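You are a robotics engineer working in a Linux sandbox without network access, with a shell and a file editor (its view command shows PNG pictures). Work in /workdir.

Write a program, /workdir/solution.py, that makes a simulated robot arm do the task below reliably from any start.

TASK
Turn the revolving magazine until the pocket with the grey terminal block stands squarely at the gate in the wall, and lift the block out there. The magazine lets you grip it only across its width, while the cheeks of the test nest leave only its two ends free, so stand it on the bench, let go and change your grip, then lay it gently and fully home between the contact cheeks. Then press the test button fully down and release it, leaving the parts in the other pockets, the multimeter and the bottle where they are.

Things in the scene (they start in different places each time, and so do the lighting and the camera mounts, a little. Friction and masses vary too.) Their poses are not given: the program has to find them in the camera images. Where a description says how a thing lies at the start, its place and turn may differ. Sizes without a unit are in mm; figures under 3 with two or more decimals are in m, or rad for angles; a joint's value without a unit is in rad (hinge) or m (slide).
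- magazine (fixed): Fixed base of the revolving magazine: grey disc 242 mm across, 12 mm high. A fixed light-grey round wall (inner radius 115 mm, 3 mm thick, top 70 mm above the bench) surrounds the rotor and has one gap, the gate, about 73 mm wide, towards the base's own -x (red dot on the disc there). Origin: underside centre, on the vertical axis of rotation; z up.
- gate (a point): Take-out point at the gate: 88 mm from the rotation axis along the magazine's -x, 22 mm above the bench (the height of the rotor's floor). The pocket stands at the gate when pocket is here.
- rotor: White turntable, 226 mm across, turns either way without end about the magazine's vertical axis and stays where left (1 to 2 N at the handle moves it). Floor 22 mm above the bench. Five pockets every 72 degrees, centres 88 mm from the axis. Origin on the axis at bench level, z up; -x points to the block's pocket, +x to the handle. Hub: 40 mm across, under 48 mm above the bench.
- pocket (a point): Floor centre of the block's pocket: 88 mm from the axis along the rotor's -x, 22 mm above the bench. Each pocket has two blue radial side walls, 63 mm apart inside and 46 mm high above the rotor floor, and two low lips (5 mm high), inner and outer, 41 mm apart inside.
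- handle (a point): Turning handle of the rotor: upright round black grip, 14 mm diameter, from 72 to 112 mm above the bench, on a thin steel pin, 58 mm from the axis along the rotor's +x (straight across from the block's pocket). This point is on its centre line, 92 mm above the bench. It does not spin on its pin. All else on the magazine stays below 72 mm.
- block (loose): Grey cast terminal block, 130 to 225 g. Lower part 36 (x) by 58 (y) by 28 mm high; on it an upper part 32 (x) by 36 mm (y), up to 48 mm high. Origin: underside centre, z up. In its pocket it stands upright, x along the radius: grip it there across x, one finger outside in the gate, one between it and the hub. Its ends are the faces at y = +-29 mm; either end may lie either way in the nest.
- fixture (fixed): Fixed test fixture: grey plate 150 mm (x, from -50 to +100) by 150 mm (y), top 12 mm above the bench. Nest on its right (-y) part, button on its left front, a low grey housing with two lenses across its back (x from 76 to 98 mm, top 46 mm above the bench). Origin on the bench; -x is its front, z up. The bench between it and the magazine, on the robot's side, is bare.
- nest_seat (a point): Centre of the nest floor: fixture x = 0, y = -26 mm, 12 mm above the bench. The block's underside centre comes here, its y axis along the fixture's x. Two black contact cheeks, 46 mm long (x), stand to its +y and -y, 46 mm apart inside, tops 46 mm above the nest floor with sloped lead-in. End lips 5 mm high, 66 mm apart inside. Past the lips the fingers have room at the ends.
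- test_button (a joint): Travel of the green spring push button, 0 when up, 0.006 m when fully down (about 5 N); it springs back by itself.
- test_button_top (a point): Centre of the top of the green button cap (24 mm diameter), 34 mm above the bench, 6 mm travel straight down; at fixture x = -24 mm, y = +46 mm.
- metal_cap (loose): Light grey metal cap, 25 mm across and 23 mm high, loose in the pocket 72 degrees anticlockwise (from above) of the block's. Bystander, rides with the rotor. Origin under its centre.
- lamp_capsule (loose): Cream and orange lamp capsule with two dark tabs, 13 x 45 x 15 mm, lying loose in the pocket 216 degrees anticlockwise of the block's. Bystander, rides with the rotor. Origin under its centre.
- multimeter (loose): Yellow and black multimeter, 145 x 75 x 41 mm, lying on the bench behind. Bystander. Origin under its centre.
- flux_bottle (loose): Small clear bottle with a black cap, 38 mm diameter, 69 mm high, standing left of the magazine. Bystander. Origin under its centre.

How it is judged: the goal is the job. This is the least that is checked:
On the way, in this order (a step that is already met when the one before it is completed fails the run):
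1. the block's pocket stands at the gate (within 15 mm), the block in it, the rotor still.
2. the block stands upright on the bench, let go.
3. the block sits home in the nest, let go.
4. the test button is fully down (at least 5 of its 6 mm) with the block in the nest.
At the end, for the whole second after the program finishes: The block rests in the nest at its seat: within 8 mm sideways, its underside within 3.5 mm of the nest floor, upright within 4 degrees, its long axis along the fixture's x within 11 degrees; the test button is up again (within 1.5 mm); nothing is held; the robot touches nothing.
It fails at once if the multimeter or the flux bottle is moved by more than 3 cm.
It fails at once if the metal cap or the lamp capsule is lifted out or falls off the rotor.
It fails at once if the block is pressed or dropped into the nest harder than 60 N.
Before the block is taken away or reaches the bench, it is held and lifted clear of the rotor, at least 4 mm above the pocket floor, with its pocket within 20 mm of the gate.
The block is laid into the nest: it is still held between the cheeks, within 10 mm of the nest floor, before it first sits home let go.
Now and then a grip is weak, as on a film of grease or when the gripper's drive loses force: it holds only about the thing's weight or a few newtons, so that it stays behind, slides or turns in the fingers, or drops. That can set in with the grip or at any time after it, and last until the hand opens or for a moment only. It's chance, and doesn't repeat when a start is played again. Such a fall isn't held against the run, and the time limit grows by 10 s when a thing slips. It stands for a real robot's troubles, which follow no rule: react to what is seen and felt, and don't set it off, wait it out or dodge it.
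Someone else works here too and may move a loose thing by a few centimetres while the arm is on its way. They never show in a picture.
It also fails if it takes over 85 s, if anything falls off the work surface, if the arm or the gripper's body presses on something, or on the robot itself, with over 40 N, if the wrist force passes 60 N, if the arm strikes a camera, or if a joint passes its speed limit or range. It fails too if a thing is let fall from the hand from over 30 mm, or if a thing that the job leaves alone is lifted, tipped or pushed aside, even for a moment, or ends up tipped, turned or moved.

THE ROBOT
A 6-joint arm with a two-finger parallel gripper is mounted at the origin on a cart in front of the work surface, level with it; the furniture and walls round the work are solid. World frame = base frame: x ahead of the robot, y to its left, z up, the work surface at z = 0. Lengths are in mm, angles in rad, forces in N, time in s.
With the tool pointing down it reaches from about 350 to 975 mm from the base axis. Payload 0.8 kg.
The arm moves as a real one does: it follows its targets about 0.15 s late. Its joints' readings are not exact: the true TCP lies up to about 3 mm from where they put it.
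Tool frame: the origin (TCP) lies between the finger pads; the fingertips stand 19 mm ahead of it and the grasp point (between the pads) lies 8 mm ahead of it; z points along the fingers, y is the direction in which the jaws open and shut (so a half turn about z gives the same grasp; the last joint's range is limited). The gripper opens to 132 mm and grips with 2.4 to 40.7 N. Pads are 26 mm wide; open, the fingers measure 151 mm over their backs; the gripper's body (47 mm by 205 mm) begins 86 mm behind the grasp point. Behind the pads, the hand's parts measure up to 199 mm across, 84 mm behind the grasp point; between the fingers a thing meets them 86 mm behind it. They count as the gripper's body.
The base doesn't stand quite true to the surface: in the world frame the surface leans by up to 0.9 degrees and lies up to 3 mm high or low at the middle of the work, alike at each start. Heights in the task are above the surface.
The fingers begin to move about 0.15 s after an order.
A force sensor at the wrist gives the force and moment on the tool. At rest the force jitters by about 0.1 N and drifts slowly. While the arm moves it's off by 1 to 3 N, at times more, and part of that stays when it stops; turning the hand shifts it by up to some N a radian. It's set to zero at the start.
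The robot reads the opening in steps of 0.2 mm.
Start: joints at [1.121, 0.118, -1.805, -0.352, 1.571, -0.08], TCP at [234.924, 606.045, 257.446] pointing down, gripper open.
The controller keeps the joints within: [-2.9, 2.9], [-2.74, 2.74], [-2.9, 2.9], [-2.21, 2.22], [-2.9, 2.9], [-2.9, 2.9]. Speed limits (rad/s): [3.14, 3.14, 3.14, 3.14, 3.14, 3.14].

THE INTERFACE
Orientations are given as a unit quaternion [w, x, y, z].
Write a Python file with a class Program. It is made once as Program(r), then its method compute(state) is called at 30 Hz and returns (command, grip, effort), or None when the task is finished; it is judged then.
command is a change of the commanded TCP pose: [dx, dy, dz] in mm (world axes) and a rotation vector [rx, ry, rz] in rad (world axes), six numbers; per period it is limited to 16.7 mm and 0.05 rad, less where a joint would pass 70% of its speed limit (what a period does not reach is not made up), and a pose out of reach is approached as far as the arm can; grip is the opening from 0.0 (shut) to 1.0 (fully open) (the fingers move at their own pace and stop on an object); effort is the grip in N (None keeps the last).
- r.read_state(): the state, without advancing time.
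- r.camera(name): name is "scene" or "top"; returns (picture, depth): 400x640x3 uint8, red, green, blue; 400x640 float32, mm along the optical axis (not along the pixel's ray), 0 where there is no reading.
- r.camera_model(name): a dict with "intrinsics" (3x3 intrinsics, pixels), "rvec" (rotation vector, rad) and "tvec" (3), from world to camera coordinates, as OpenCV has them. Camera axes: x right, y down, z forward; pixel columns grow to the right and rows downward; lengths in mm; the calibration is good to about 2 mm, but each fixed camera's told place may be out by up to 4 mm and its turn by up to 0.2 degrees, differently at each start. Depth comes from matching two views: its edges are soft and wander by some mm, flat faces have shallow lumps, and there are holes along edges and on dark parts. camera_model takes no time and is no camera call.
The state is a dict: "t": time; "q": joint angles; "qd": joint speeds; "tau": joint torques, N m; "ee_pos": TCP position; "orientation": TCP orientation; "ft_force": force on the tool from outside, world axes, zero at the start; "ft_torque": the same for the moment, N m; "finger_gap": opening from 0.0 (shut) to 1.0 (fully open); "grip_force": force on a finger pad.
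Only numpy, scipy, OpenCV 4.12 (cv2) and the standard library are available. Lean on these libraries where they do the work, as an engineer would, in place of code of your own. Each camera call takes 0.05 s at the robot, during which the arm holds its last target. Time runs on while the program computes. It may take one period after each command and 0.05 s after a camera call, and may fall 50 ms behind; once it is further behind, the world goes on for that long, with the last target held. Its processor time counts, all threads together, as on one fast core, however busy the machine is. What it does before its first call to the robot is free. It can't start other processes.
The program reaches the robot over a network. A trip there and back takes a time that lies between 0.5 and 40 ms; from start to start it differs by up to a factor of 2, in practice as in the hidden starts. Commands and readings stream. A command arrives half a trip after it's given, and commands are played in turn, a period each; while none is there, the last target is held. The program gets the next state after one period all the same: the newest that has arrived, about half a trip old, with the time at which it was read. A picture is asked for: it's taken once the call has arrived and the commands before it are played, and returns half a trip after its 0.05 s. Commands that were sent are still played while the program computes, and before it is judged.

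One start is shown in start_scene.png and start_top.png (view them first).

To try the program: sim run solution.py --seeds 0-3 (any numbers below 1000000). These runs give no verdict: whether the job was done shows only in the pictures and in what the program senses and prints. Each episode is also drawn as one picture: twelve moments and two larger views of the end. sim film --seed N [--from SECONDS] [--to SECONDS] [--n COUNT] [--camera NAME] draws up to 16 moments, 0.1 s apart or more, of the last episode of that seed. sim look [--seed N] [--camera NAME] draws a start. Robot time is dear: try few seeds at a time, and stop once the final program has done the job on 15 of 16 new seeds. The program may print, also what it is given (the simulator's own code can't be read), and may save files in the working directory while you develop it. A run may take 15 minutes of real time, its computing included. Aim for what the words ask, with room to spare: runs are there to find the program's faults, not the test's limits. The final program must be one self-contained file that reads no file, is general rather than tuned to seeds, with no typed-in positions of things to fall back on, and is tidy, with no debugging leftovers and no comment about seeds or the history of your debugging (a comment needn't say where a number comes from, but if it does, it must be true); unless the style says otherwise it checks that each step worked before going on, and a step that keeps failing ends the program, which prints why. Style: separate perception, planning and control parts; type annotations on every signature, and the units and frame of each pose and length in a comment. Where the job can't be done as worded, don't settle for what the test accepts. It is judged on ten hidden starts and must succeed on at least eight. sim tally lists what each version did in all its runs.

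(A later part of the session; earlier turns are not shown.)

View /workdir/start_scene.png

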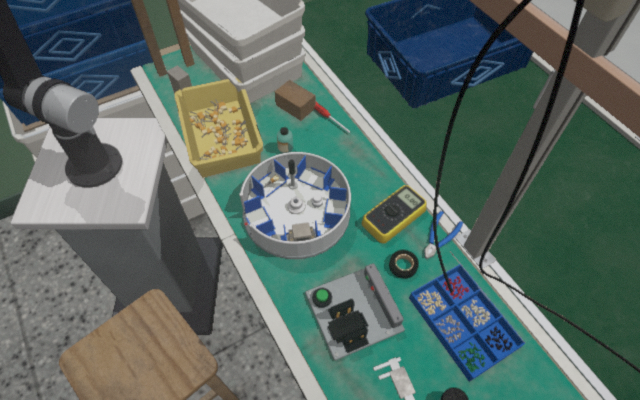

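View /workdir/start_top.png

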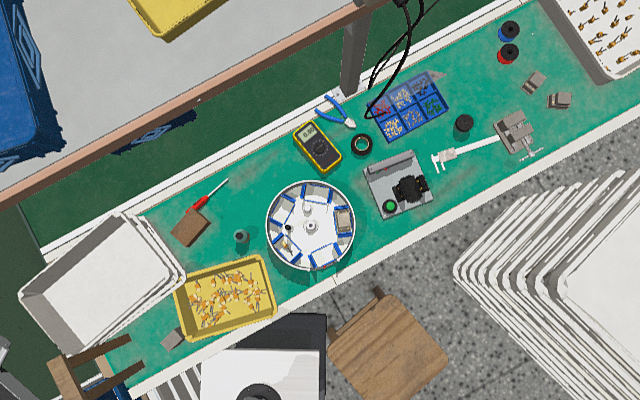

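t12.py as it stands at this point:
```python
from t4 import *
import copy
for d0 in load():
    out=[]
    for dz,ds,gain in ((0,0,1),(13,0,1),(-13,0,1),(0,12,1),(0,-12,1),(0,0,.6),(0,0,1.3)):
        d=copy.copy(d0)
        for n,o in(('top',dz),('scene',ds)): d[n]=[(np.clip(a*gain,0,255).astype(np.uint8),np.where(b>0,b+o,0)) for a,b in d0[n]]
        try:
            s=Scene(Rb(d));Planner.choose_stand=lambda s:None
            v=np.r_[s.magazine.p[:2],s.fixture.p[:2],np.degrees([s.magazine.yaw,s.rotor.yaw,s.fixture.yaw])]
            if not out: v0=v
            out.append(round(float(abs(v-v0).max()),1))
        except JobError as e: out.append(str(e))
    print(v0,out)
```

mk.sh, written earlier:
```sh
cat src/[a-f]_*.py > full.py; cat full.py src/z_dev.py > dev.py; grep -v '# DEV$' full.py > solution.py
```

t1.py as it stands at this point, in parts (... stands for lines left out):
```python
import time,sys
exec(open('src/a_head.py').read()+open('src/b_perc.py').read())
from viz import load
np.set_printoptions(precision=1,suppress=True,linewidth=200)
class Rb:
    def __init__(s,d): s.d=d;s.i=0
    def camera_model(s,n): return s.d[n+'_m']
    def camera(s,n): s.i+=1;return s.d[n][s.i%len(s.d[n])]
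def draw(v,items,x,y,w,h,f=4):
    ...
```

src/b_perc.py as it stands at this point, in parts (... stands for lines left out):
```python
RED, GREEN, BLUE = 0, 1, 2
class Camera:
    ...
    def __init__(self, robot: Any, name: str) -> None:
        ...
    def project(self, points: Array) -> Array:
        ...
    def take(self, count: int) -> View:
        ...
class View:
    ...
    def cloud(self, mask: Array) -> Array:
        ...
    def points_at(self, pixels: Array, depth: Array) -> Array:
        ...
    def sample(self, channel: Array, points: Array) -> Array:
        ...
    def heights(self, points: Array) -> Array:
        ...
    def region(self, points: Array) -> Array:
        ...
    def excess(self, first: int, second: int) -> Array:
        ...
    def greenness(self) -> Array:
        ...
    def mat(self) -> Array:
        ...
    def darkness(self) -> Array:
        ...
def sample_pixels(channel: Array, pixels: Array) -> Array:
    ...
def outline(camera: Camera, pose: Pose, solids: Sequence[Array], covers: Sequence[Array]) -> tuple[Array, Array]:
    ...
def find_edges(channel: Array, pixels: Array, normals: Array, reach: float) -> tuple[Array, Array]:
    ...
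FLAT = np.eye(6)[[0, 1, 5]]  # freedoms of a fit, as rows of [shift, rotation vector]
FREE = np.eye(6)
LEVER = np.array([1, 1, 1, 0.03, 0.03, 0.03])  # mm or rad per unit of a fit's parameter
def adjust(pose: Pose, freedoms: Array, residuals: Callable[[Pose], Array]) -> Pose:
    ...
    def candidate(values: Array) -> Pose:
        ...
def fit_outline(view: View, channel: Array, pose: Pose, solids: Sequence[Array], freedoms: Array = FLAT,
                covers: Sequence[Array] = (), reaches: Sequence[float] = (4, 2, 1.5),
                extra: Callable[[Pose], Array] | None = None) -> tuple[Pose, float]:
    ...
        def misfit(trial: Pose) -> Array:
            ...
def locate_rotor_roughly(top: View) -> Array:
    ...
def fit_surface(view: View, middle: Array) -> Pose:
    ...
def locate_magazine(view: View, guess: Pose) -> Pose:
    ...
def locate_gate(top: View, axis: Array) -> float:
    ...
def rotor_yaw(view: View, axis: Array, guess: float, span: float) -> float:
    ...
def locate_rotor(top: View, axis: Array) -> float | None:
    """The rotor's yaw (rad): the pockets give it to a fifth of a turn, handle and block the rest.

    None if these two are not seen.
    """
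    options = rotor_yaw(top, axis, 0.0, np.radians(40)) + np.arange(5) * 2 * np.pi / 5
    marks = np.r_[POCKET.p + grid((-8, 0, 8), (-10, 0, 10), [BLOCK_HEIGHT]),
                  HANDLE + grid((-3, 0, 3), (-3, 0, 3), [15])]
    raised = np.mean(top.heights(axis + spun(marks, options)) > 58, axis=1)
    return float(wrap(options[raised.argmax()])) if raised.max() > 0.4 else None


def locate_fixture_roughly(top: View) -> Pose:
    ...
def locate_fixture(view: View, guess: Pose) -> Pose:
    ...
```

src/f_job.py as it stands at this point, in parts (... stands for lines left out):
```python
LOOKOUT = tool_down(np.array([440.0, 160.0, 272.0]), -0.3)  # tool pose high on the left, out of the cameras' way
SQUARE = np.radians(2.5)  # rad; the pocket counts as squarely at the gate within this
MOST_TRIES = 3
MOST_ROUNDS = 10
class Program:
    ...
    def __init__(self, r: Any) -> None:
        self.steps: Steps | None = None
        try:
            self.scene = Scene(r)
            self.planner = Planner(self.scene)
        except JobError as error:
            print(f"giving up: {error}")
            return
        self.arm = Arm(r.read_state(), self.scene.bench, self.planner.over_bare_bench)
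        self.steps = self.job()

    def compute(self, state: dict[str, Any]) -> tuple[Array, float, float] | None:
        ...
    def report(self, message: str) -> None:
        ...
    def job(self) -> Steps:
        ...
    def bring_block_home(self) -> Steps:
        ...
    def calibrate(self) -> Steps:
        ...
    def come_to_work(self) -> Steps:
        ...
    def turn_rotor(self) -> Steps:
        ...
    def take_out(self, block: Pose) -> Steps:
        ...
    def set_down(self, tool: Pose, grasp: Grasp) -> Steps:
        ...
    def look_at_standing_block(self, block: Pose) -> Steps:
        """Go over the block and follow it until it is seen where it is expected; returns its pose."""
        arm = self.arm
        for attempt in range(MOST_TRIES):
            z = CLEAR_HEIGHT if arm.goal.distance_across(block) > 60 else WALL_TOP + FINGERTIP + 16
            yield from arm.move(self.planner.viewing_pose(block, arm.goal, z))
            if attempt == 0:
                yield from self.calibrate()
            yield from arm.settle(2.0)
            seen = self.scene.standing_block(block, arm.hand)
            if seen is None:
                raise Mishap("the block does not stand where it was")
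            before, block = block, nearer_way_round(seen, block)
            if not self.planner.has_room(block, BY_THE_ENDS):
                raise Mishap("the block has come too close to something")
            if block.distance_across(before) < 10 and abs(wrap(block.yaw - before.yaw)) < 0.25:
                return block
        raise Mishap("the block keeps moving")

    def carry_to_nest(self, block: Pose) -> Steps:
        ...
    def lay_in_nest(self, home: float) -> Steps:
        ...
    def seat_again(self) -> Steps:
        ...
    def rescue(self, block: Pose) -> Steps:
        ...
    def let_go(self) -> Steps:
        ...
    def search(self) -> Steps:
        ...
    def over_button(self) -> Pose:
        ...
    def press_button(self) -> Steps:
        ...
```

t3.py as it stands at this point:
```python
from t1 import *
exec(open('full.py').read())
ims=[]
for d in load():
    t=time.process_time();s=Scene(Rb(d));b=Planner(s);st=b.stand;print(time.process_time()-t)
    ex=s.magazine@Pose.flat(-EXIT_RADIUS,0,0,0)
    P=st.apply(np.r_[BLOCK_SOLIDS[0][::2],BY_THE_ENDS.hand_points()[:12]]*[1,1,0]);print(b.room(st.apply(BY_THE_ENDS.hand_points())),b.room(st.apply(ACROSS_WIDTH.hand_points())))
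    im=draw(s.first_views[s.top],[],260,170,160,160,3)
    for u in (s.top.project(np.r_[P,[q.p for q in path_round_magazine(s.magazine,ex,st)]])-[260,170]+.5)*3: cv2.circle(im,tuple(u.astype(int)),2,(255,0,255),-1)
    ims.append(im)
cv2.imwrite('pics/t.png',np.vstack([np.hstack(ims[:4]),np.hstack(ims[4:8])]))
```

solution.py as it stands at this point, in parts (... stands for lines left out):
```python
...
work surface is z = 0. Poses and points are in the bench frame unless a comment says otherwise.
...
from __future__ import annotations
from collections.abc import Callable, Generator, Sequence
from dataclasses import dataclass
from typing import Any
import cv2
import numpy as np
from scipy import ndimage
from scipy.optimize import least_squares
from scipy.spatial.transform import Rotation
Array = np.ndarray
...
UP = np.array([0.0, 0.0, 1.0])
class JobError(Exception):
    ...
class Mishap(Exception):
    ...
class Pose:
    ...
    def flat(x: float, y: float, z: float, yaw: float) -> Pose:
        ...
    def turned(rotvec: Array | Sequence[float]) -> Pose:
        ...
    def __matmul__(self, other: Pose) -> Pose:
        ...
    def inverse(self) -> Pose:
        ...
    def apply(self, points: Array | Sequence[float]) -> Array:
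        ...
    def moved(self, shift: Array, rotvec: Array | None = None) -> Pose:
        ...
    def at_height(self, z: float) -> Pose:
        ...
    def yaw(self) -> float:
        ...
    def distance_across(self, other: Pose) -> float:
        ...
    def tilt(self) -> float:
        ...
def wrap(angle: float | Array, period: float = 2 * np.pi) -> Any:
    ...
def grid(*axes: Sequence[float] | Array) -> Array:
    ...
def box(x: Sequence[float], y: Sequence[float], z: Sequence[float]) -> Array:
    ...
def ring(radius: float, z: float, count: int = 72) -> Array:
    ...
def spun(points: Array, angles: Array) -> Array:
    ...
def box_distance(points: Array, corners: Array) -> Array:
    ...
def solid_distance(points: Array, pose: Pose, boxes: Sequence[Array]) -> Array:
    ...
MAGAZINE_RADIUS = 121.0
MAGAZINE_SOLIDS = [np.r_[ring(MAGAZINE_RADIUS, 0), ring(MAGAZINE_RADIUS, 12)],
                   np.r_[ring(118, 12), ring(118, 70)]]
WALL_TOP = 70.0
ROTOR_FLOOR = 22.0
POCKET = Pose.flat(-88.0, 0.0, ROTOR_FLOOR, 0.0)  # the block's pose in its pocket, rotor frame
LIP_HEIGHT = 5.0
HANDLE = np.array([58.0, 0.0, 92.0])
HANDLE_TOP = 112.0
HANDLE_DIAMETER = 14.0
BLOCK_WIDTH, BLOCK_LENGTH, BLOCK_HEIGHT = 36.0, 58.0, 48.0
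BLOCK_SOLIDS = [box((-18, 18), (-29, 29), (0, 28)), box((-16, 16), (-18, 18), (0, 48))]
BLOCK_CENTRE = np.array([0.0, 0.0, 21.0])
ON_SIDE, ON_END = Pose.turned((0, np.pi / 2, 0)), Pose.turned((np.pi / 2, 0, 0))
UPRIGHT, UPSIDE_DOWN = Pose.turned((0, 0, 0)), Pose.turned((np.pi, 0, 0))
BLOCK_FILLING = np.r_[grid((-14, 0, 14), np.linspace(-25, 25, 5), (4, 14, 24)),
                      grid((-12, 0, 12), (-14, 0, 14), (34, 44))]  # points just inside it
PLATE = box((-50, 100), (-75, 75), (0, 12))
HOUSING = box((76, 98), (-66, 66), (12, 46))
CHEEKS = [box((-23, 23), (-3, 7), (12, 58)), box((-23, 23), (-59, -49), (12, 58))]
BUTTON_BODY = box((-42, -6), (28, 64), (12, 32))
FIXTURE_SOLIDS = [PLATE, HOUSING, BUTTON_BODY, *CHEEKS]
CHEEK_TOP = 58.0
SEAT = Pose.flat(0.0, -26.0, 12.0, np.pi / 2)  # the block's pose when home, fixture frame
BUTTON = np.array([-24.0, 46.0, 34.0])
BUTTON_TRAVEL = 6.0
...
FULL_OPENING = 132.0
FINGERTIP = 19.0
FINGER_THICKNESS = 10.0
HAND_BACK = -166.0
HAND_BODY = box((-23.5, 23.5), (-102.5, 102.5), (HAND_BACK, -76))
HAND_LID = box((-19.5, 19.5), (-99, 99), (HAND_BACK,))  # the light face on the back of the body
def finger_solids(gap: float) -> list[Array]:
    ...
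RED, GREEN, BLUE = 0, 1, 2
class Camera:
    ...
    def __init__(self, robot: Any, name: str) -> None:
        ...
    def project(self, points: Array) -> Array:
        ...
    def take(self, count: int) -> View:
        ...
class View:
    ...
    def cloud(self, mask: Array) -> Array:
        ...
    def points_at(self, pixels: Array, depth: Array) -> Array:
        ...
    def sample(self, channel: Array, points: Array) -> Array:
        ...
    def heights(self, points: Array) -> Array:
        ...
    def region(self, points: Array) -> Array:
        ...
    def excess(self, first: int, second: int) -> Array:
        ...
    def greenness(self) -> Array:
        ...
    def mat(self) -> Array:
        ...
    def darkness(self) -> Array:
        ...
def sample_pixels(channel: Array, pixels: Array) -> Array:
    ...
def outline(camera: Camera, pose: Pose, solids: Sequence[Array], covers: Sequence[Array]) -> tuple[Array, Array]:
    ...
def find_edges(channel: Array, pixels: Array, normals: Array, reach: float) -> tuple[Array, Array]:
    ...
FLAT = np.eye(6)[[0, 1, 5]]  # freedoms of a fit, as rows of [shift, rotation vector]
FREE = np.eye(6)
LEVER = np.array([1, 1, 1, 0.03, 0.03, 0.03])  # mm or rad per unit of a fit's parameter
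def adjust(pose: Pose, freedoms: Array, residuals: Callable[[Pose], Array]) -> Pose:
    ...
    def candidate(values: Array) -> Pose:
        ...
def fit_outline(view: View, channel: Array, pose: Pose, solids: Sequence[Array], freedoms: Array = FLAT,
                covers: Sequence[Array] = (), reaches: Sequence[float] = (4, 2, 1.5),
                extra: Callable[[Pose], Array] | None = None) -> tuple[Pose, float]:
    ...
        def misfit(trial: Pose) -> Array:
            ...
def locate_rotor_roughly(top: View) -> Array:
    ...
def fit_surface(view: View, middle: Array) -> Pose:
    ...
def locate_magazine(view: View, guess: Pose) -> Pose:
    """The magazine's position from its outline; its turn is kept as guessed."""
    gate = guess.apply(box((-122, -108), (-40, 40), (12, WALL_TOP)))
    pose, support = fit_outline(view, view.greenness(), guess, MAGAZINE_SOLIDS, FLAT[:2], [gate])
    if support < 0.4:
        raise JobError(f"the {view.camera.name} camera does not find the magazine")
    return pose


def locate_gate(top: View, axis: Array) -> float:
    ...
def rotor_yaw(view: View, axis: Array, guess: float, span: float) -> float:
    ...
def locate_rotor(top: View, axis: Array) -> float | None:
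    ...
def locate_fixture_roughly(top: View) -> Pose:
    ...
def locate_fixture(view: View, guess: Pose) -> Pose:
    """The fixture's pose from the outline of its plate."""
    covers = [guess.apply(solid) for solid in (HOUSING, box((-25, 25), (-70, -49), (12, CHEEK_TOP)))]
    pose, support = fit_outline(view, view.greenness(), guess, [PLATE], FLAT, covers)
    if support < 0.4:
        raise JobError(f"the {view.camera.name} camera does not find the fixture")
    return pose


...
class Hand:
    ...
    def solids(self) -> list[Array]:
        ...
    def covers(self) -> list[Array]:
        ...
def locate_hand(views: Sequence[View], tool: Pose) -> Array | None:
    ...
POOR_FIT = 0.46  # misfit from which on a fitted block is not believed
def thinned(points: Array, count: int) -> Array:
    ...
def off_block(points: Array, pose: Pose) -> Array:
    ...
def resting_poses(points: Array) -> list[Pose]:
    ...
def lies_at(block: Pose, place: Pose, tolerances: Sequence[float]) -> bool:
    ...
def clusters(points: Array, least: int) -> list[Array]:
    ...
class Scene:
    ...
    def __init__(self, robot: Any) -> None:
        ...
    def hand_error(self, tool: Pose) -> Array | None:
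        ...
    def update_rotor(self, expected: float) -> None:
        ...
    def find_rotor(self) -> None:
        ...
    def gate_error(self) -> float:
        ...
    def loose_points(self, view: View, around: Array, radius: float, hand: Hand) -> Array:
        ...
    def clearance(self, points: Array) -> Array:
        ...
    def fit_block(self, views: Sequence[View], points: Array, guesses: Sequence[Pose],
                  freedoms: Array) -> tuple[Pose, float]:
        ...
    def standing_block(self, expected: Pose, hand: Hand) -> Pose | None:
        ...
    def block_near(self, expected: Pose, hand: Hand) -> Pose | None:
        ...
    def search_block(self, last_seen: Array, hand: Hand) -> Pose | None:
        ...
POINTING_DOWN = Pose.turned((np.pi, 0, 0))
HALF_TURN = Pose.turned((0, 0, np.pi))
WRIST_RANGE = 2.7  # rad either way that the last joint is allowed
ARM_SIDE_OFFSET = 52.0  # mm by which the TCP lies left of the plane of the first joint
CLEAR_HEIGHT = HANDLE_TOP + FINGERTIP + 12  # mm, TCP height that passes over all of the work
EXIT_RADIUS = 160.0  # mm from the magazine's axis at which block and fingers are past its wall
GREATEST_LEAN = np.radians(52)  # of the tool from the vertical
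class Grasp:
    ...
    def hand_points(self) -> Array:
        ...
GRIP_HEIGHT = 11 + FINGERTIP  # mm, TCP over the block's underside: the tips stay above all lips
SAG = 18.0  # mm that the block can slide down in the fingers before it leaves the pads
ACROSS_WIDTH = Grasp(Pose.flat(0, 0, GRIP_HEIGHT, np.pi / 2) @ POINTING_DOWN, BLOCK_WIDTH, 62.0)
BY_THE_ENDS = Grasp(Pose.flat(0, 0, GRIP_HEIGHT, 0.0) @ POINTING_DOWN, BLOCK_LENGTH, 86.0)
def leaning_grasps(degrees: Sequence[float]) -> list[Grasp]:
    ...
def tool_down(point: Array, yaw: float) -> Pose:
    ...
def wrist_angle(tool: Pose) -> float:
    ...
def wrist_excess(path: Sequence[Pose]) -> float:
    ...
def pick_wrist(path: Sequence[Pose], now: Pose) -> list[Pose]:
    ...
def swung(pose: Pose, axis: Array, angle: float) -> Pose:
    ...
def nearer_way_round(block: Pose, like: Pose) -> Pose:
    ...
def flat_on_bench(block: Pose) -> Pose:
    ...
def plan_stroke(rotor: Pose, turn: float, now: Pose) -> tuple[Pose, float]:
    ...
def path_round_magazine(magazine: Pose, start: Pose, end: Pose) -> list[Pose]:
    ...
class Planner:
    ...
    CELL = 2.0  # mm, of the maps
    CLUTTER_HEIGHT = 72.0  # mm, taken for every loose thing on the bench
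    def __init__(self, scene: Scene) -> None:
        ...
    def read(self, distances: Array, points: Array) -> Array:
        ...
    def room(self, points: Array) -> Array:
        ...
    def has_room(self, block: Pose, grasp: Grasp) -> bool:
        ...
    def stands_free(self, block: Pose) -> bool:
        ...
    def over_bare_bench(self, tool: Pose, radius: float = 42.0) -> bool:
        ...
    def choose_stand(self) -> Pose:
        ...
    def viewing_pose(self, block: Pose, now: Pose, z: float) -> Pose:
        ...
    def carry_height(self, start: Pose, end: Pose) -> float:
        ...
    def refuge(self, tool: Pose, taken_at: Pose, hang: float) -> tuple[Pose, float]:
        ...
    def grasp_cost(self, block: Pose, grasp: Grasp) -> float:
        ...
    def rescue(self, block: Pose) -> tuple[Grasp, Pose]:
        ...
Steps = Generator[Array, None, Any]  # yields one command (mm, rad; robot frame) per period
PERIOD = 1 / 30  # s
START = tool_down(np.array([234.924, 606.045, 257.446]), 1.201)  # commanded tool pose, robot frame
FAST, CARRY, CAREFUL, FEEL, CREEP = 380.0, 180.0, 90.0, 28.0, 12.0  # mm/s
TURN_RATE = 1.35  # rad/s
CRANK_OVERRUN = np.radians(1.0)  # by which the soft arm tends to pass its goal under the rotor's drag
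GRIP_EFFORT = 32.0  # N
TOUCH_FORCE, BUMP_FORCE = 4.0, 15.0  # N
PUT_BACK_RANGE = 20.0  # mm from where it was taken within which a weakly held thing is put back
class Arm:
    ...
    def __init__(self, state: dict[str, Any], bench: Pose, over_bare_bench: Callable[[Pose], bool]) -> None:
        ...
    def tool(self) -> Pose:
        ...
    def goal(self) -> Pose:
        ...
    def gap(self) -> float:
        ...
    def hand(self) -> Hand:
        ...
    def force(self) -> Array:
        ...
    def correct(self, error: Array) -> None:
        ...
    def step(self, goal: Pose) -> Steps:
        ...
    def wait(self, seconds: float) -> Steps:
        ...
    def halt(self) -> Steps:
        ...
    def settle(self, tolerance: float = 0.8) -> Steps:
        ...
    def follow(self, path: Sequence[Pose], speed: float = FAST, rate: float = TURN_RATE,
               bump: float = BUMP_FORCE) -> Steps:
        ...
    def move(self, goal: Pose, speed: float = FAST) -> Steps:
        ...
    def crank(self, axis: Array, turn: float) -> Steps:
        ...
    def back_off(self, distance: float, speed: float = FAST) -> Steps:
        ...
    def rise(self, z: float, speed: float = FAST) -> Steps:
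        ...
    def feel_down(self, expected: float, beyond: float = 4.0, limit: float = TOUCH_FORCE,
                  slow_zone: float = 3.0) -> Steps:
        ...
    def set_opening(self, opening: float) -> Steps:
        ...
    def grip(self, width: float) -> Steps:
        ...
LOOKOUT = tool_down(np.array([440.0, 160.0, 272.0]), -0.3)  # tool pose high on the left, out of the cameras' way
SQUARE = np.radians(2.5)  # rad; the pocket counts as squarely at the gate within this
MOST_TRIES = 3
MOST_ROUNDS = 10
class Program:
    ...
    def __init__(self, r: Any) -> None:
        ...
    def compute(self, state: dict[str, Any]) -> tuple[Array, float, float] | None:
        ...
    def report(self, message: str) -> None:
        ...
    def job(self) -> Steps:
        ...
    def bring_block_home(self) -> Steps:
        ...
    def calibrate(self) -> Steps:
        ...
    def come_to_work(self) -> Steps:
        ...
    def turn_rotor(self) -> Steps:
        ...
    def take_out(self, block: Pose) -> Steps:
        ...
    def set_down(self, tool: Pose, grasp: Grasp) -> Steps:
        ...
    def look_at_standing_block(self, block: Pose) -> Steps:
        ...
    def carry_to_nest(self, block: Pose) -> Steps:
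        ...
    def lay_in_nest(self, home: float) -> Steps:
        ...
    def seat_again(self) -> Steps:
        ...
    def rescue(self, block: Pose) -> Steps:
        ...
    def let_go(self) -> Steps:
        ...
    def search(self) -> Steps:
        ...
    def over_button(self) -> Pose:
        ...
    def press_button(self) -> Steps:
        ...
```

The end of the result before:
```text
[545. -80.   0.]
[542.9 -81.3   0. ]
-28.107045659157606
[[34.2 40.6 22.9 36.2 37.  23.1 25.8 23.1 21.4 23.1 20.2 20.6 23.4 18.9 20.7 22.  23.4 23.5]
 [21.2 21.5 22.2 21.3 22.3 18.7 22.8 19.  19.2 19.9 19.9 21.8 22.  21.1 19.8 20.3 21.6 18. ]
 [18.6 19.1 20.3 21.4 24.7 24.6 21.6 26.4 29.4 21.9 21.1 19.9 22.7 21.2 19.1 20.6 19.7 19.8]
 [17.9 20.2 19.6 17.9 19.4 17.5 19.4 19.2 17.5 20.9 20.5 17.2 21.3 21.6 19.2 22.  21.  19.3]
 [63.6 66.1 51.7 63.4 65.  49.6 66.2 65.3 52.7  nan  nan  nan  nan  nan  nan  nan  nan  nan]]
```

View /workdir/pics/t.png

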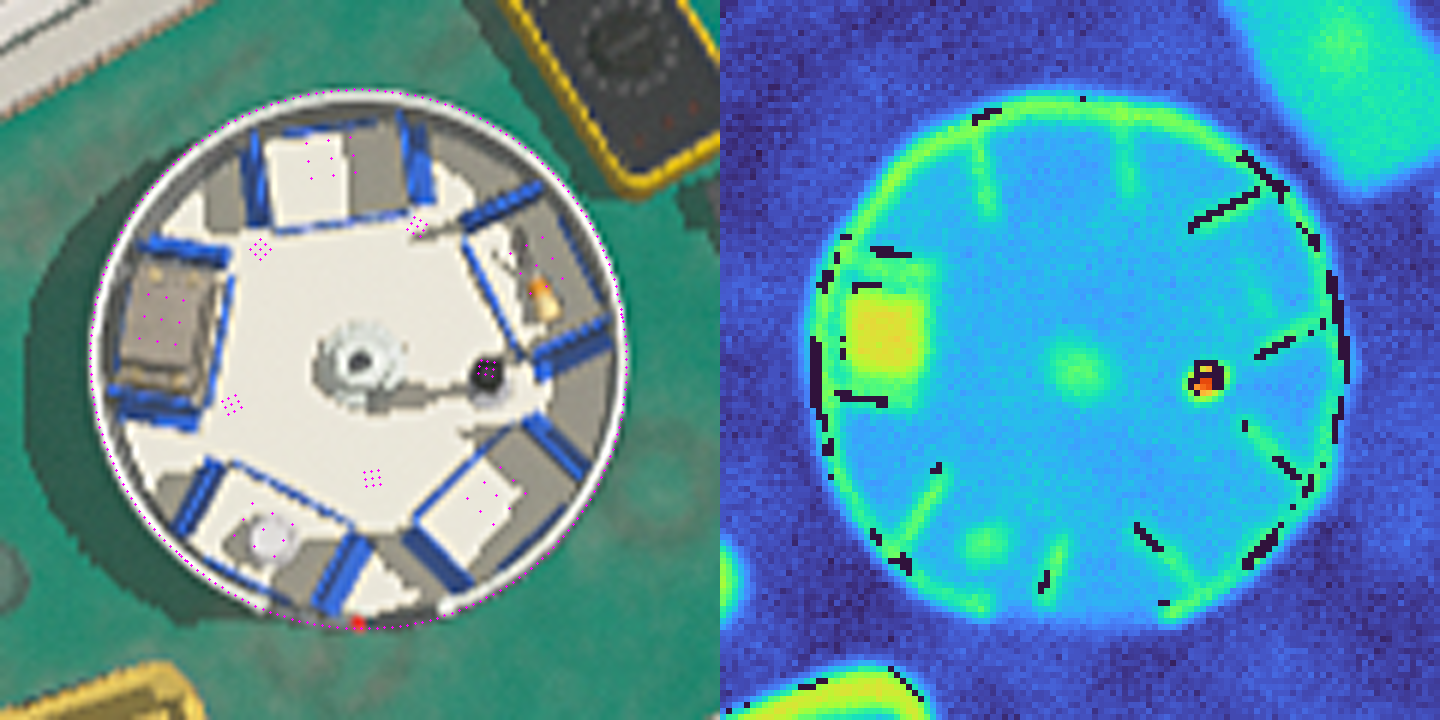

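```bash
cd /workdir; python3 - <<'E'
def sub(f,*prs):
    s=open(f).read()
    for a,b in prs:
        assert a in s,(f,a)
        s=s.replace(a,b)
    open(f,'w').write(s)
sub('src/b_perc.py',('''    raised = np.mean(top.heights(axis + spun(marks, options)) > 58, axis=1)
''','''    heights = top.heights(axis + spun(marks, options))
    raised = np.mean((heights > 47) | np.isnan(heights), axis=1)  # the black handle often has no depth
'''),("raised.max() > 0.4 else","raised.max() > 0.65 else"))
sub('src/f_job.py',('''        try:
            self.scene = Scene(r)
            self.planner = Planner(self.scene)
        except JobError as error:
            print(f"giving up: {error}")
            return
''','''        for attempt in range(MOST_TRIES):
            try:
                self.scene = Scene(r)
                self.planner = Planner(self.scene)
                break
            except JobError as error:
                print(f"{'looking again' if attempt < MOST_TRIES - 1 else 'giving up'}: {error}")
        else:
            return
'''))
E
sh mk.sh; python3 t12.py | tail -3
cat full.py > survey.py; cat >> survey.py <<'E'
_fo=fit_outline;SUP=[]
def fit_outline(*a,**k):
    o=_fo(*a,**k);SUP.append(o[1]);return o
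class Program:
    def __init__(s,r):
        np.set_printoptions(precision=0,suppress=True)
        c=Scene(r);p=Planner(c);v=c.first_views[c.side];t=c.first_views[c.top];m=locate_magazine(v,c.magazine);f=locate_fixture(v,c.fixture)
        red=t.sample(t.excess(RED,GREEN),c.magazine.apply(grid(np.arange(-122.,-112),[0],[12.5]))).mean()
        print('R gate %.0f turn %.0f d %.1f'%tuple(np.degrees([c.magazine.yaw,c.gate_error(),rotor_yaw(v,c.magazine.p,c.rotor.yaw,.3)-c.rotor.yaw])),'res %.1f %.1f'%(m.distance_across(c.magazine),f.distance_across(c.fixture)),'free',p.stands_free(p.stand),'%.1f'%p.room(p.stand.apply(ACROSS_WIDTH.hand_points())),'h',p.carry_height(p.stand,c.seat),'sup %.2f red %.0f'%(min(SUP),red))
    def compute(s,st): return None
E
sim run survey.py --seeds 300-347 | grep -E "R gate|Error|error" | cut -c1-130
```

```text
[ 592.8  -61.3  498.8 -321.9   -3.1   82.    20.5] [0.0, 1.5, 1.4, 0.0, 0.0, 0.0, 0.1]
[ 557.2  -54.2  549.6 -395.7    2.2  -84.4   18.4] [0.0, 2.6, 2.1, 0.0, 0.0, 0.0, 0.0]
[ 542.9  -81.3  558.9 -342.3   -1.3 -100.    21.7] [0.0, 2.5, 2.0, 0.0, 0.0, 0.0, 0.1]
    R gate 3 turn 124 d 0.4 res 1.0 0.5 free True 11.0 h 76.0 sup 0.72 red 95
    R gate 26 turn -47 d -0.4 res 0.8 0.4 free True 11.0 h 76.0 sup 0.83 red 77
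    R gate 13 turn 119 d -0.4 res 0.4 0.2 free True 11.0 h 76.0 sup 0.70 red 118
    R gate 4 turn 82 d 0.4 res 1.7 0.8 free True 11.0 h 76.0 sup 0.70 red 116
    R gate 16 turn -37 d 0.4 res 1.4 0.7 free True 7.9 h 76.0 sup 0.86 red 90
    R gate 13 turn 175 d 0.8 res 1.7 0.8 free True 11.0 h 76.0 sup 0.70 red 130
    R gate 24 turn -40 d 0.4 res 1.3 0.6 free True 11.0 h 76.0 sup 0.72 red 101
    R gate 25 turn 83 d 0.0 res 1.7 0.8 free True 11.0 h 76.0 sup 0.70 red 108
    R gate 12 turn 100 d 0.0 res 0.8 0.4 free True 11.0 h 76.0 sup 0.94 red 133
    R gate 23 turn -172 d 0.0 res 0.3 0.1 free True 11.0 h 76.0 sup 0.71 red 122
    R gate -4 turn 39 d 0.0 res 1.8 0.9 free True 11.0 h 76.0 sup 0.81 red 109
    R gate 18 turn -58 d -0.4 res 0.7 0.3 free True 11.0 h 76.0 sup 0.87 red 115
    R gate -5 turn 149 d 0.0 res 1.0 0.5 free True 11.0 h 76.0 sup 0.77 red 138
    R gate 8 turn 126 d 0.0 res 1.5 0.7 free True 11.0 h 76.0 sup 0.71 red 135
    R gate 14 turn -119 d 0.0 res 1.2 0.6 free True 11.0 h 76.0 sup 0.79 red 112
    R gate 20 turn 108 d 0.0 res 1.3 0.7 free True 11.0 h 76.0 sup 0.62 red 105
    R gate 7 turn 177 d 0.8 res 1.4 0.7 free True 11.0 h 76.0 sup 0.74 red 125
    R gate 22 turn -123 d -0.4 res 0.6 0.3 free True 11.0 h 76.0 sup 0.66 red 113
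    R gate -2 turn -177 d 0.0 res 1.3 0.6 free True 11.0 h 76.0 sup 0.58 red 62
    R gate 4 turn 126 d 0.0 res 0.7 0.4 free True 11.0 h 76.0 sup 0.71 red 119
    R gate 17 turn 90 d 0.0 res 0.3 0.2 free True 11.0 h 76.0 sup 0.74 red 135
    R gate -0 turn -164 d 0.0 res 0.9 0.5 free True 11.0 h 76.0 sup 0.85 red 107
    R gate 3 turn -176 d 0.4 res 0.9 0.4 free True 11.0 h 76.0 sup 0.68 red 93
    R gate 20 turn 48 d 0.4 res 1.6 0.9 free True 11.0 h 76.0 sup 0.62 red 81
    R gate 5 turn 93 d 0.8 res 2.6 1.3 free True 11.0 h 76.0 sup 0.89 red 101
    R gate 16 turn -147 d 0.0 res 0.9 0.5 free True 11.0 h 76.0 sup 0.72 red 113
    R gate 26 turn 161 d 0.0 res 1.0 0.5 free True 11.0 h 76.0 sup 0.92 red 116
    R gate 9 turn 55 d 0.0 res 0.9 0.5 free True 11.0 h 76.0 sup 0.77 red 130
    R gate 19 turn -71 d -0.4 res 0.7 0.4 free True 11.0 h 76.0 sup 0.81 red 141
    R gate 28 turn 55 d 0.8 res 1.8 0.9 free True 11.0 h 76.0 sup 0.73 red 104
    R gate 14 turn -36 d 0.0 res 0.5 0.3 free True 11.0 h 76.0 sup 0.92 red 139
    R gate 5 turn 115 d 0.4 res 0.3 0.1 free True 11.0 h 76.0 sup 0.89 red 104
    R gate 17 turn -93 d 0.0 res 0.5 0.3 free True 11.0 h 76.0 sup 0.70 red 55
    R gate 22 turn 157 d 0.4 res 1.4 0.7 free True 11.0 h 76.0 sup 0.73 red 123
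    R gate 5 turn 36 d 0.0 res 0.5 0.6 free True 11.0 h 76.0 sup 0.85 red 47
    R gate 7 turn -156 d 0.0 res 1.5 0.8 free True 11.0 h 76.0 sup 0.70 red 73
    R gate 10 turn 168 d 0.0 res 0.6 0.3 free True 11.0 h 76.0 sup 0.87 red 111
    R gate 26 turn 69 d 0.0 res 0.3 0.2 free True 9.5 h 76.0 sup 0.83 red 101
    R gate 15 turn -53 d -0.4 res 1.0 0.5 free True 11.0 h 76.0 sup 0.73 red 116
    R gate 24 turn 167 d 0.0 res 0.6 0.3 free True 7.3 h 76.0 sup 0.72 red 70
    R gate 17 turn -47 d -0.4 res 0.2 0.1 free True 11.0 h 76.0 sup 0.52 red 112
    R gate 19 turn -169 d 0.4 res 0.8 0.4 free True 11.0 h 76.0 sup 0.65 red 91
    R gate 17 turn 53 d -0.4 res 0.9 0.4 free True 11.0 h 76.0 sup 0.84 red 116
    R gate 16 turn -165 d 0.0 res 1.3 0.6 free True 11.0 h 76.0 sup 0.71 red 70
    R gate 7 turn -96 d 0.0 res 0.5 0.3 free True 11.0 h 76.0 sup 0.90 red 94
    R gate 24 turn 177 d 0.4 res 0.9 0.6 free True 11.0 h 76.0 sup 0.84 red 113
    R gate -2 turn 52 d 0.0 res 0.6 0.3 free True 11.0 h 76.0 sup 0.72 red 108
    R gate 1 turn -76 d -0.4 res 0.9 0.4 free True 11.0 h 76.0 sup 0.84 red 138
```

```bash
cd /workdir; sed -i 's/if support < 0.4:/if support < 0.3:/' src/b_perc.py; sh mk.sh; md5sum solution.py; sim run solution.py --seeds 206,400-406 | grep -v "stands on\|is set on\|fully down\|printed"
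```

```text
e1058c1b8014ed4fbed1d5f36986858d  solution.py
seed 206: ran (37.63 s, 0.33 s of it while the program computed)
  peaks (forces smoothed over 0.04 s; joint_speed as a share of its limit): {'wrist_N': 15.09, 'joint_speed': 0.53}
     12.5 s  the pocket stands at the gate
     32.7 s  the block is home
     36.3 s  done
seed 400: ran (44.93 s, 0.38 s of it while the program computed)
  peaks (forces smoothed over 0.04 s; joint_speed as a share of its limit): {'wrist_N': 15.73, 'joint_speed': 0.54}
     20.2 s  the pocket stands at the gate
     40.0 s  the block is home
     43.6 s  done
seed 401: ran (36.97 s, 0.23 s of it while the program computed)
  peaks (forces smoothed over 0.04 s; joint_speed as a share of its limit): {'wrist_N': 16.05, 'joint_speed': 0.45}
     12.1 s  the pocket stands at the gate
     32.1 s  the block is home
     35.6 s  done
seed 402: ran (37.53 s, 0.32 s of it while the program computed)
  peaks (forces smoothed over 0.04 s; joint_speed as a share of its limit): {'wrist_N': 15.96, 'joint_speed': 0.53}
     12.6 s  the pocket stands at the gate
     32.6 s  the block is home
     36.2 s  done
seed 403: ran (35.69 s, 0.31 s of it while the program computed)
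  peaks (forces smoothed over 0.04 s; joint_speed as a share of its limit): {'wrist_N': 15.43, 'joint_speed': 0.49}
     11.1 s  the pocket stands at the gate
     30.7 s  the block is home
     34.4 s  done
seed 404: ran (38.03 s, 0.28 s of it while the program computed)
  peaks (forces smoothed over 0.04 s; joint_speed as a share of its limit): {'wrist_N': 12.34, 'joint_speed': 0.47}
     13.3 s  the pocket stands at the gate
     33.0 s  the block is home
     36.7 s  done
seed 405: ran (38.9 s, 0.27 s of it while the program computed)
  peaks (forces smoothed over 0.04 s; joint_speed as a share of its limit): {'wrist_N': 12.41, 'joint_speed': 0.49}
     14.3 s  the pocket stands at the gate
     34.0 s  the block is home
     37.6 s  done
seed 406: ran (36.1 s, 0.42 s of it while the program computed)
  peaks (forces smoothed over 0.04 s; joint_speed as a share of its limit): {'wrist_N': 12.59, 'joint_speed': 0.5}
     11.5 s  the pocket stands at the gate
     31.2 s  the block is home
     34.8 s  done
seed 206 drawn, picture: /workdir/pics/film_136_206.png
seed 400 drawn, picture: /workdir/pics/film_136_400.png
seed 401 drawn, picture: /workdir/pics/film_136_401.png
seed 402 drawn, picture: /workdir/pics/film_136_402.png
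seed 403 drawn, picture: /workdir/pics/film_136_403.png
seed 404 drawn, picture: /workdir/pics/film_136_404.png
seed 405 drawn, picture: /workdir/pics/film_136_405.png
seed 406 drawn, picture: /workdir/pics/film_136_406.png
8 run
```

```bash
cd /workdir; sim run solution.py --seeds 407-415 | grep -v "stands on\|is set on\|fully down\|printed\|drawn"; python3 - <<'E'
import cv2,glob,numpy as np
T=[]
for s in range(400,416):
    im=cv2.imread(sorted(glob.glob(f'pics/film_*_{s}.png'))[-1]);c=cv2.resize(im[790:1090,790:1040],None,fx=1.5,fy=1.5,interpolation=cv2.INTER_CUBIC);cv2.putText(c,str(s),(5,20),0,.7,(0,255,255),2);T.append(c)
T+=[T[0]*0]*2
cv2.imwrite('pics/t.png',np.vstack([np.hstack(T[i:i+6]) for i in (0,6,12)]))
E
```

View /workdir/pics/t.png

```text
seed 407: ran (36.09 s, 0.22 s of it while the program computed)
  peaks (forces smoothed over 0.04 s; joint_speed as a share of its limit): {'wrist_N': 15.61, 'joint_speed': 0.43}
     11.6 s  the pocket stands at the gate
     31.0 s  the block is home
     34.8 s  done
seed 408: ran (37.33 s, 0.12 s of it while the program computed)
  peaks (forces smoothed over 0.04 s; joint_speed as a share of its limit): {'wrist_N': 13.49, 'joint_speed': 0.45}
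     12.0 s  the pocket stands at the gate
     31.8 s  the block is home
     36.0 s  done
seed 409: ran (35.67 s, 0.27 s of it while the program computed)
  peaks (forces smoothed over 0.04 s; joint_speed as a share of its limit): {'wrist_N': 14.7, 'joint_speed': 0.49}
     11.1 s  the pocket stands at the gate
     30.7 s  the block is home
     34.4 s  done
seed 410: ran (47.37 s, 0.14 s of it while the program computed)
  peaks (forces smoothed over 0.04 s; joint_speed as a share of its limit): {'wrist_N': 15.44, 'joint_speed': 0.52}
     19.4 s  the pocket stands at the gate
     42.3 s  the block is home
     46.0 s  done
seed 411: ran (55.01 s, 0.78 s of it while the program computed)
  peaks (forces smoothed over 0.04 s; joint_speed as a share of its limit): {'wrist_N': 16.08, 'joint_speed': 0.5}
     11.3 s  the pocket stands at the gate
     13.4 s  the grip is weak
     18.7 s  the pocket stands at the gate
     21.6 s  the block slipped out of its grip
     27.2 s  the pocket stands at the gate
     49.3 s  the block is home
     53.7 s  done
seed 412: ran (45.73 s, 0.48 s of it while the program computed)
  peaks (forces smoothed over 0.04 s; joint_speed as a share of its limit): {'wrist_N': 16.03, 'joint_speed': 0.53}
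     12.6 s  the pocket stands at the gate
     14.7 s  the grip is weak
     20.8 s  the pocket stands at the gate
     40.7 s  the block is home
     44.4 s  done
seed 413: ran (38.95 s, 0.28 s of it while the program computed)
  peaks (forces smoothed over 0.04 s; joint_speed as a share of its limit): {'wrist_N': 17.33, 'joint_speed': 0.54}
     14.1 s  the pocket stands at the gate
     34.0 s  the block is home
     37.6 s  done
seed 414: ran (37.71 s, 0.33 s of it while the program computed)
  peaks (forces smoothed over 0.04 s; joint_speed as a share of its limit): {'wrist_N': 14.09, 'joint_speed': 0.53}
     12.9 s  the pocket stands at the gate
     32.7 s  the block is home
     36.4 s  done
seed 415: ran (36.43 s, 0.21 s of it while the program computed)
  peaks (forces smoothed over 0.04 s; joint_speed as a share of its limit): {'wrist_N': 13.2, 'joint_speed': 0.48}
     11.1 s  the pocket stands at the gate
     30.7 s  the block is home
     35.1 s  done
9 run
```

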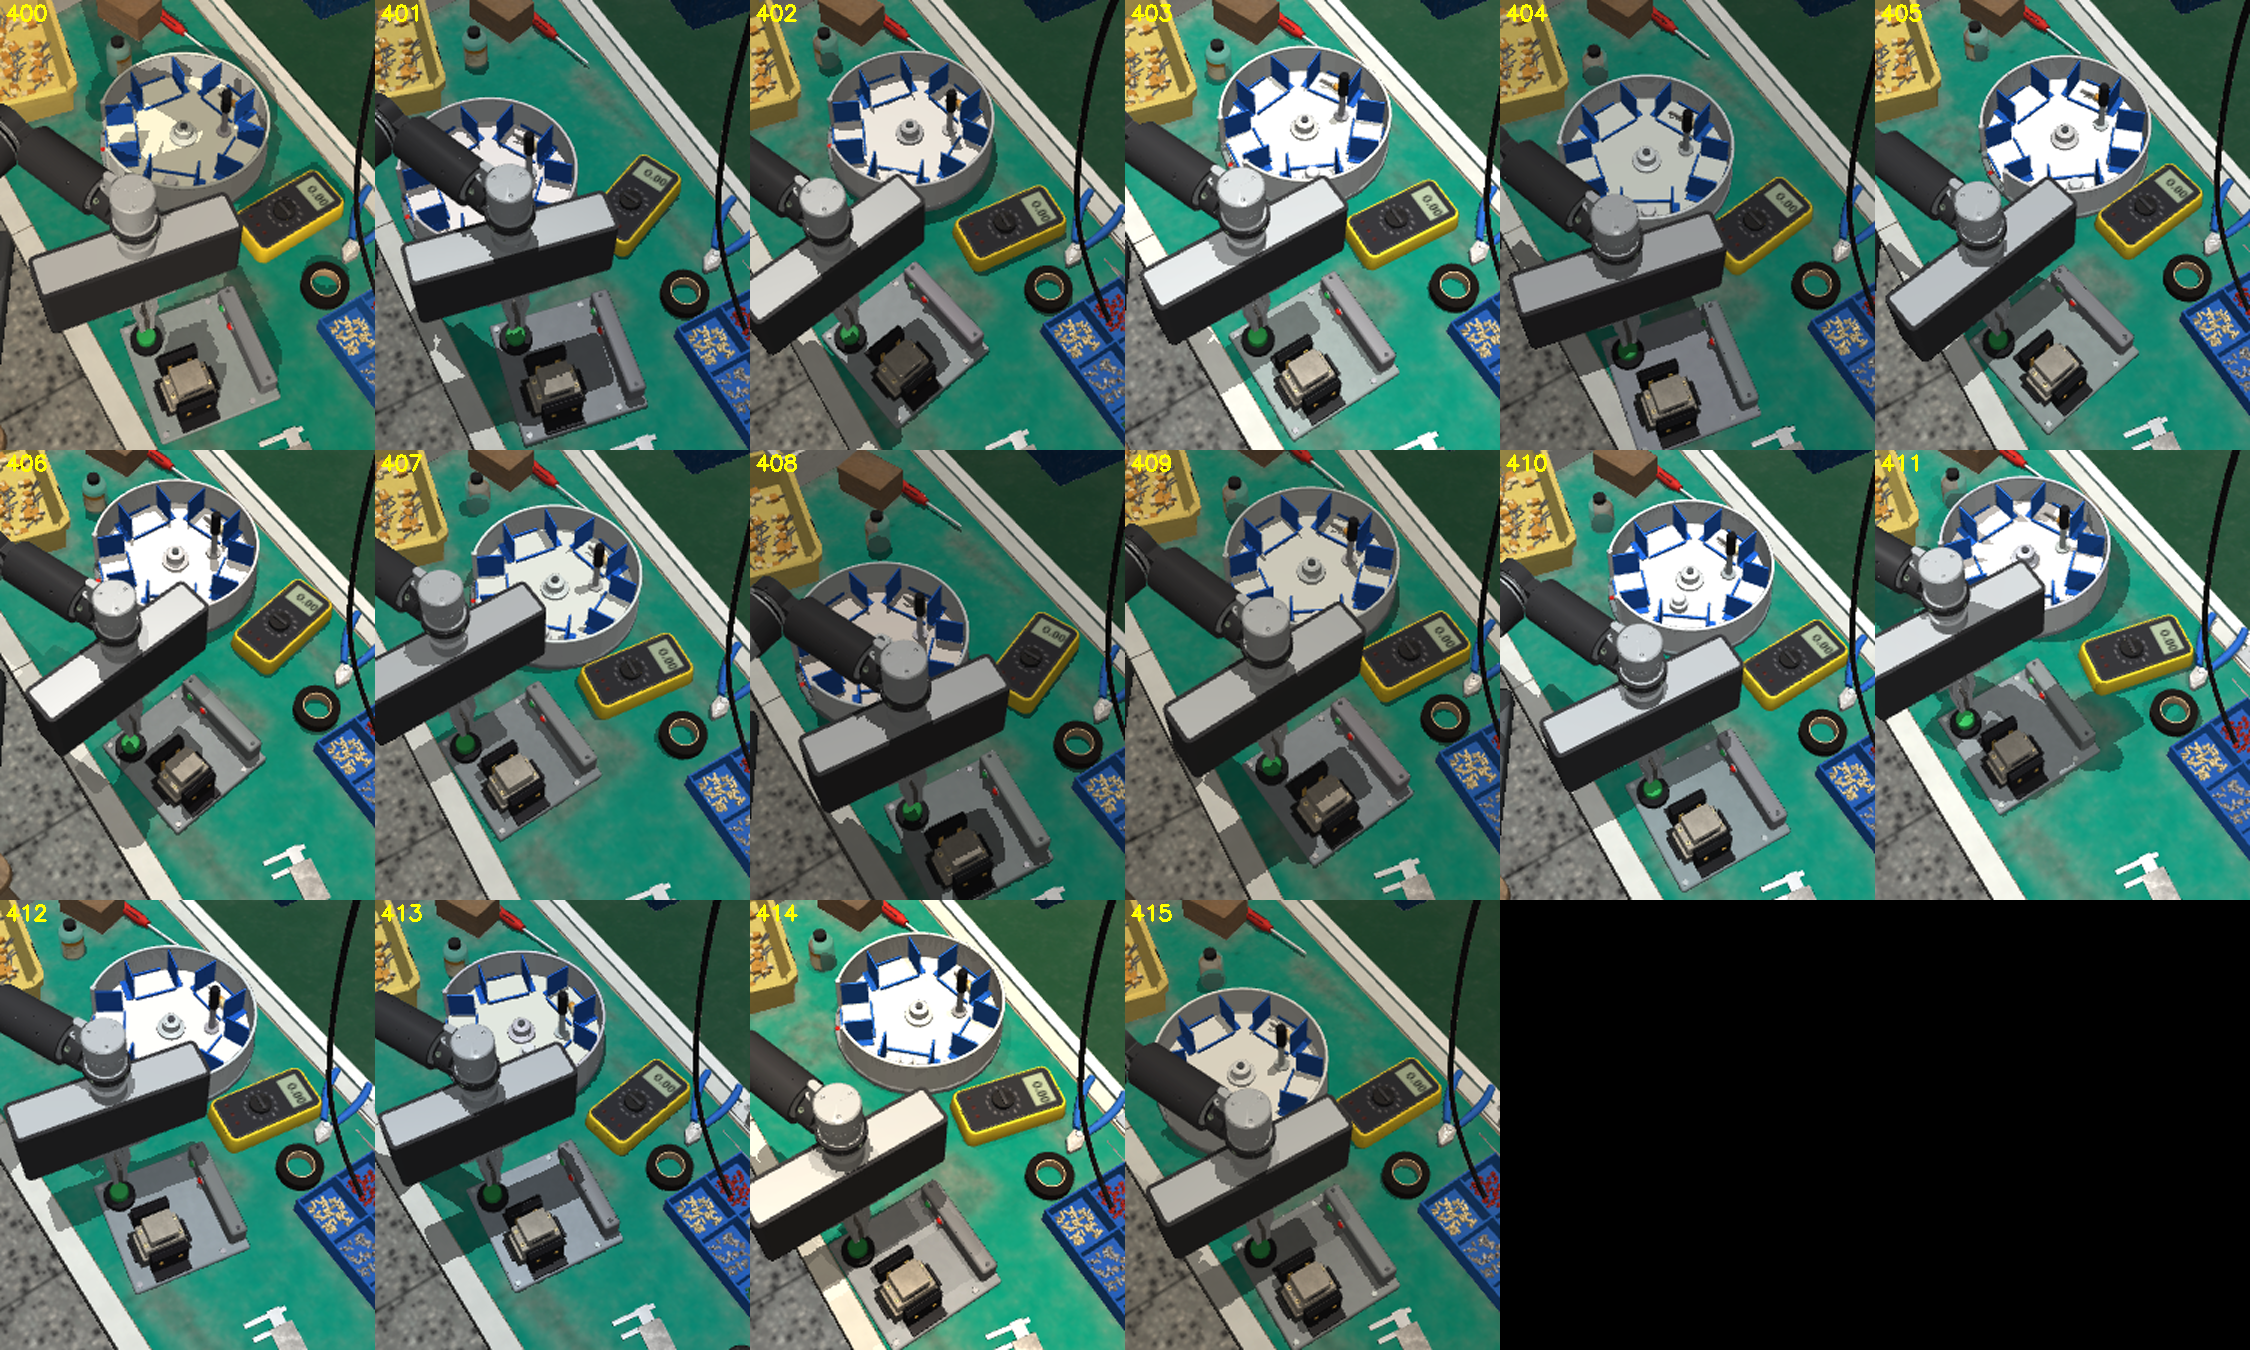

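```bash
cd /workdir; python3 - <<'E'
import ast,re,cv2,glob,numpy as np
s=open('solution.py').read();t=ast.parse(s)
for f in ast.walk(t):
    if isinstance(f,ast.FunctionDef):
        if f.returns is None or any(a.annotation is None and a.arg!='self' for a in f.args.args): print('unannotated',f.name)
        if len(re.findall(r'\b'+f.name+r'\b',s))<2 and not f.name.startswith('__'): print('unused',f.name)
for n in set(re.findall(r'\b[A-Z][A-Z_]{2,}\b',s)):
    if len(re.findall(r'\b'+n+r'\b',s))<2: print('once',n)
print([l.strip() for l in s.splitlines() if 'print(' in l or 'open(' in l])
im=cv2.imread(sorted(glob.glob('pics/film_*_410.png'))[-1])
cv2.imwrite('pics/t.png',np.hstack([cv2.resize(im[y+55:y+135,x+110:x+195],None,fx=6,fy=6,interpolation=cv2.INTER_CUBIC) for x,y in((0,0),(900,450))]))
E
md5sum solution.py; sim tally | tail -12
```

View /workdir/pics/t.png

```text
unused compute
once CC_STAT_AREA
once BORDER_CONSTANT
['print(f"{\'looking again\' if attempt < MOST_TRIES - 1 else \'giving up\'}: {error}")', 'print(f"{self.arm.state[\'t\']:5.1f} s  {message}")']
e1058c1b8014ed4fbed1d5f36986858d  solution.py
version 5, dev.py: 4 runs, on seeds 2-5; peak wrist force 17 N, highest fall 0 mm, largest shift of a thing to be left alone 0 mm
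version 6, dev.py: 4 runs, on seeds 0,3,6-7; peak wrist force 17 N, highest fall 0 mm, largest shift of a thing to be left alone 0 mm
version 7, dev.py: 4 runs, on seeds 0,3,6-7; peak wrist force 17 N, highest fall 31 mm, largest shift of a thing to be left alone 0 mm
version 8, dev.py: 4 runs, on seeds 1-2,4-5; peak wrist force 18 N, highest fall 38 mm, largest shift of a thing to be left alone 3 mm
version 9, dev.py: 4 runs, on seeds 2,4,6,8; peak wrist force 17 N, highest fall 30 mm, largest shift of a thing to be left alone 0 mm
version 10, dev.py: 4 runs, on seeds 4,9-11; peak wrist force 17 N, highest fall 0 mm, largest shift of a thing to be left alone 0 mm
version 11, survey.py: 30 runs, on seeds 100-129; peak wrist force 1 N, highest fall 0 mm, largest shift of a thing to be left alone 0 mm
version 12, dev.py: 4 runs, on seeds 1,5,109,123; peak wrist force 17 N, highest fall 38 mm, largest shift of a thing to be left alone 0 mm
version 13, solution.py: 8 runs, on seeds 200-207; peak wrist force 16 N, highest fall 0 mm, largest shift of a thing to be left alone 0 mm
version 14, solution.py: 1 runs, on seeds 206; peak wrist force 1 N, highest fall 0 mm, largest shift of a thing to be left alone 0 mm
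version 15, survey.py: 48 runs, on seeds 300-347; peak wrist force 1 N, highest fall 0 mm, largest shift of a thing to be left alone 0 mm
version 16, solution.py as it stands: 17 runs, on seeds 206,400-415; peak wrist force 17 N, highest fall 0 mm, largest shift of a thing to be left alone 0 mm
```

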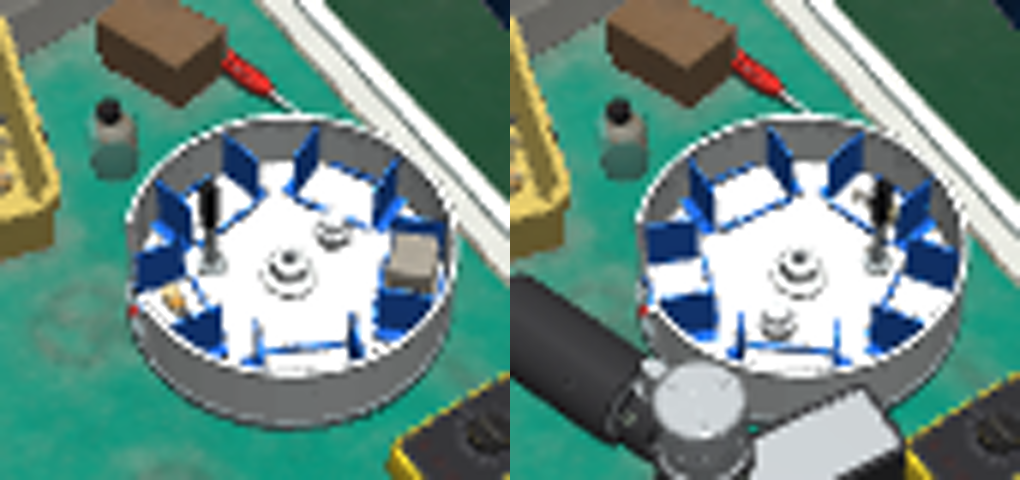

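```bash
cd /workdir && md5sum solution.py && wc -l solution.py && python3 -m py_compile solution.py && echo compiles; sim tally | tail -40
```

```text
e1058c1b8014ed4fbed1d5f36986858d  solution.py
1409 solution.py
compiles
versions 1-4: 13 runs
version 5, dev.py: 4 runs, on seeds 2-5; peak wrist force 17 N, highest fall 0 mm, largest shift of a thing to be left alone 0 mm
version 6, dev.py: 4 runs, on seeds 0,3,6-7; peak wrist force 17 N, highest fall 0 mm, largest shift of a thing to be left alone 0 mm
version 7, dev.py: 4 runs, on seeds 0,3,6-7; peak wrist force 17 N, highest fall 31 mm, largest shift of a thing to be left alone 0 mm
version 8, dev.py: 4 runs, on seeds 1-2,4-5; peak wrist force 18 N, highest fall 38 mm, largest shift of a thing to be left alone 3 mm
version 9, dev.py: 4 runs, on seeds 2,4,6,8; peak wrist force 17 N, highest fall 30 mm, largest shift of a thing to be left alone 0 mm
version 10, dev.py: 4 runs, on seeds 4,9-11; peak wrist force 17 N, highest fall 0 mm, largest shift of a thing to be left alone 0 mm
version 11, survey.py: 30 runs, on seeds 100-129; peak wrist force 1 N, highest fall 0 mm, largest shift of a thing to be left alone 0 mm
version 12, dev.py: 4 runs, on seeds 1,5,109,123; peak wrist force 17 N, highest fall 38 mm, largest shift of a thing to be left alone 0 mm
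version 13, solution.py: 8 runs, on seeds 200-207; peak wrist force 16 N, highest fall 0 mm, largest shift of a thing to be left alone 0 mm
version 14, solution.py: 1 runs, on seeds 206; peak wrist force 1 N, highest fall 0 mm, largest shift of a thing to be left alone 0 mm
version 15, survey.py: 48 runs, on seeds 300-347; peak wrist force 1 N, highest fall 0 mm, largest shift of a thing to be left alone 0 mm
version 16, solution.py as it stands: 17 runs, on seeds 206,400-415; peak wrist force 17 N, highest fall 0 mm, largest shift of a thing to be left alone 0 mm
```

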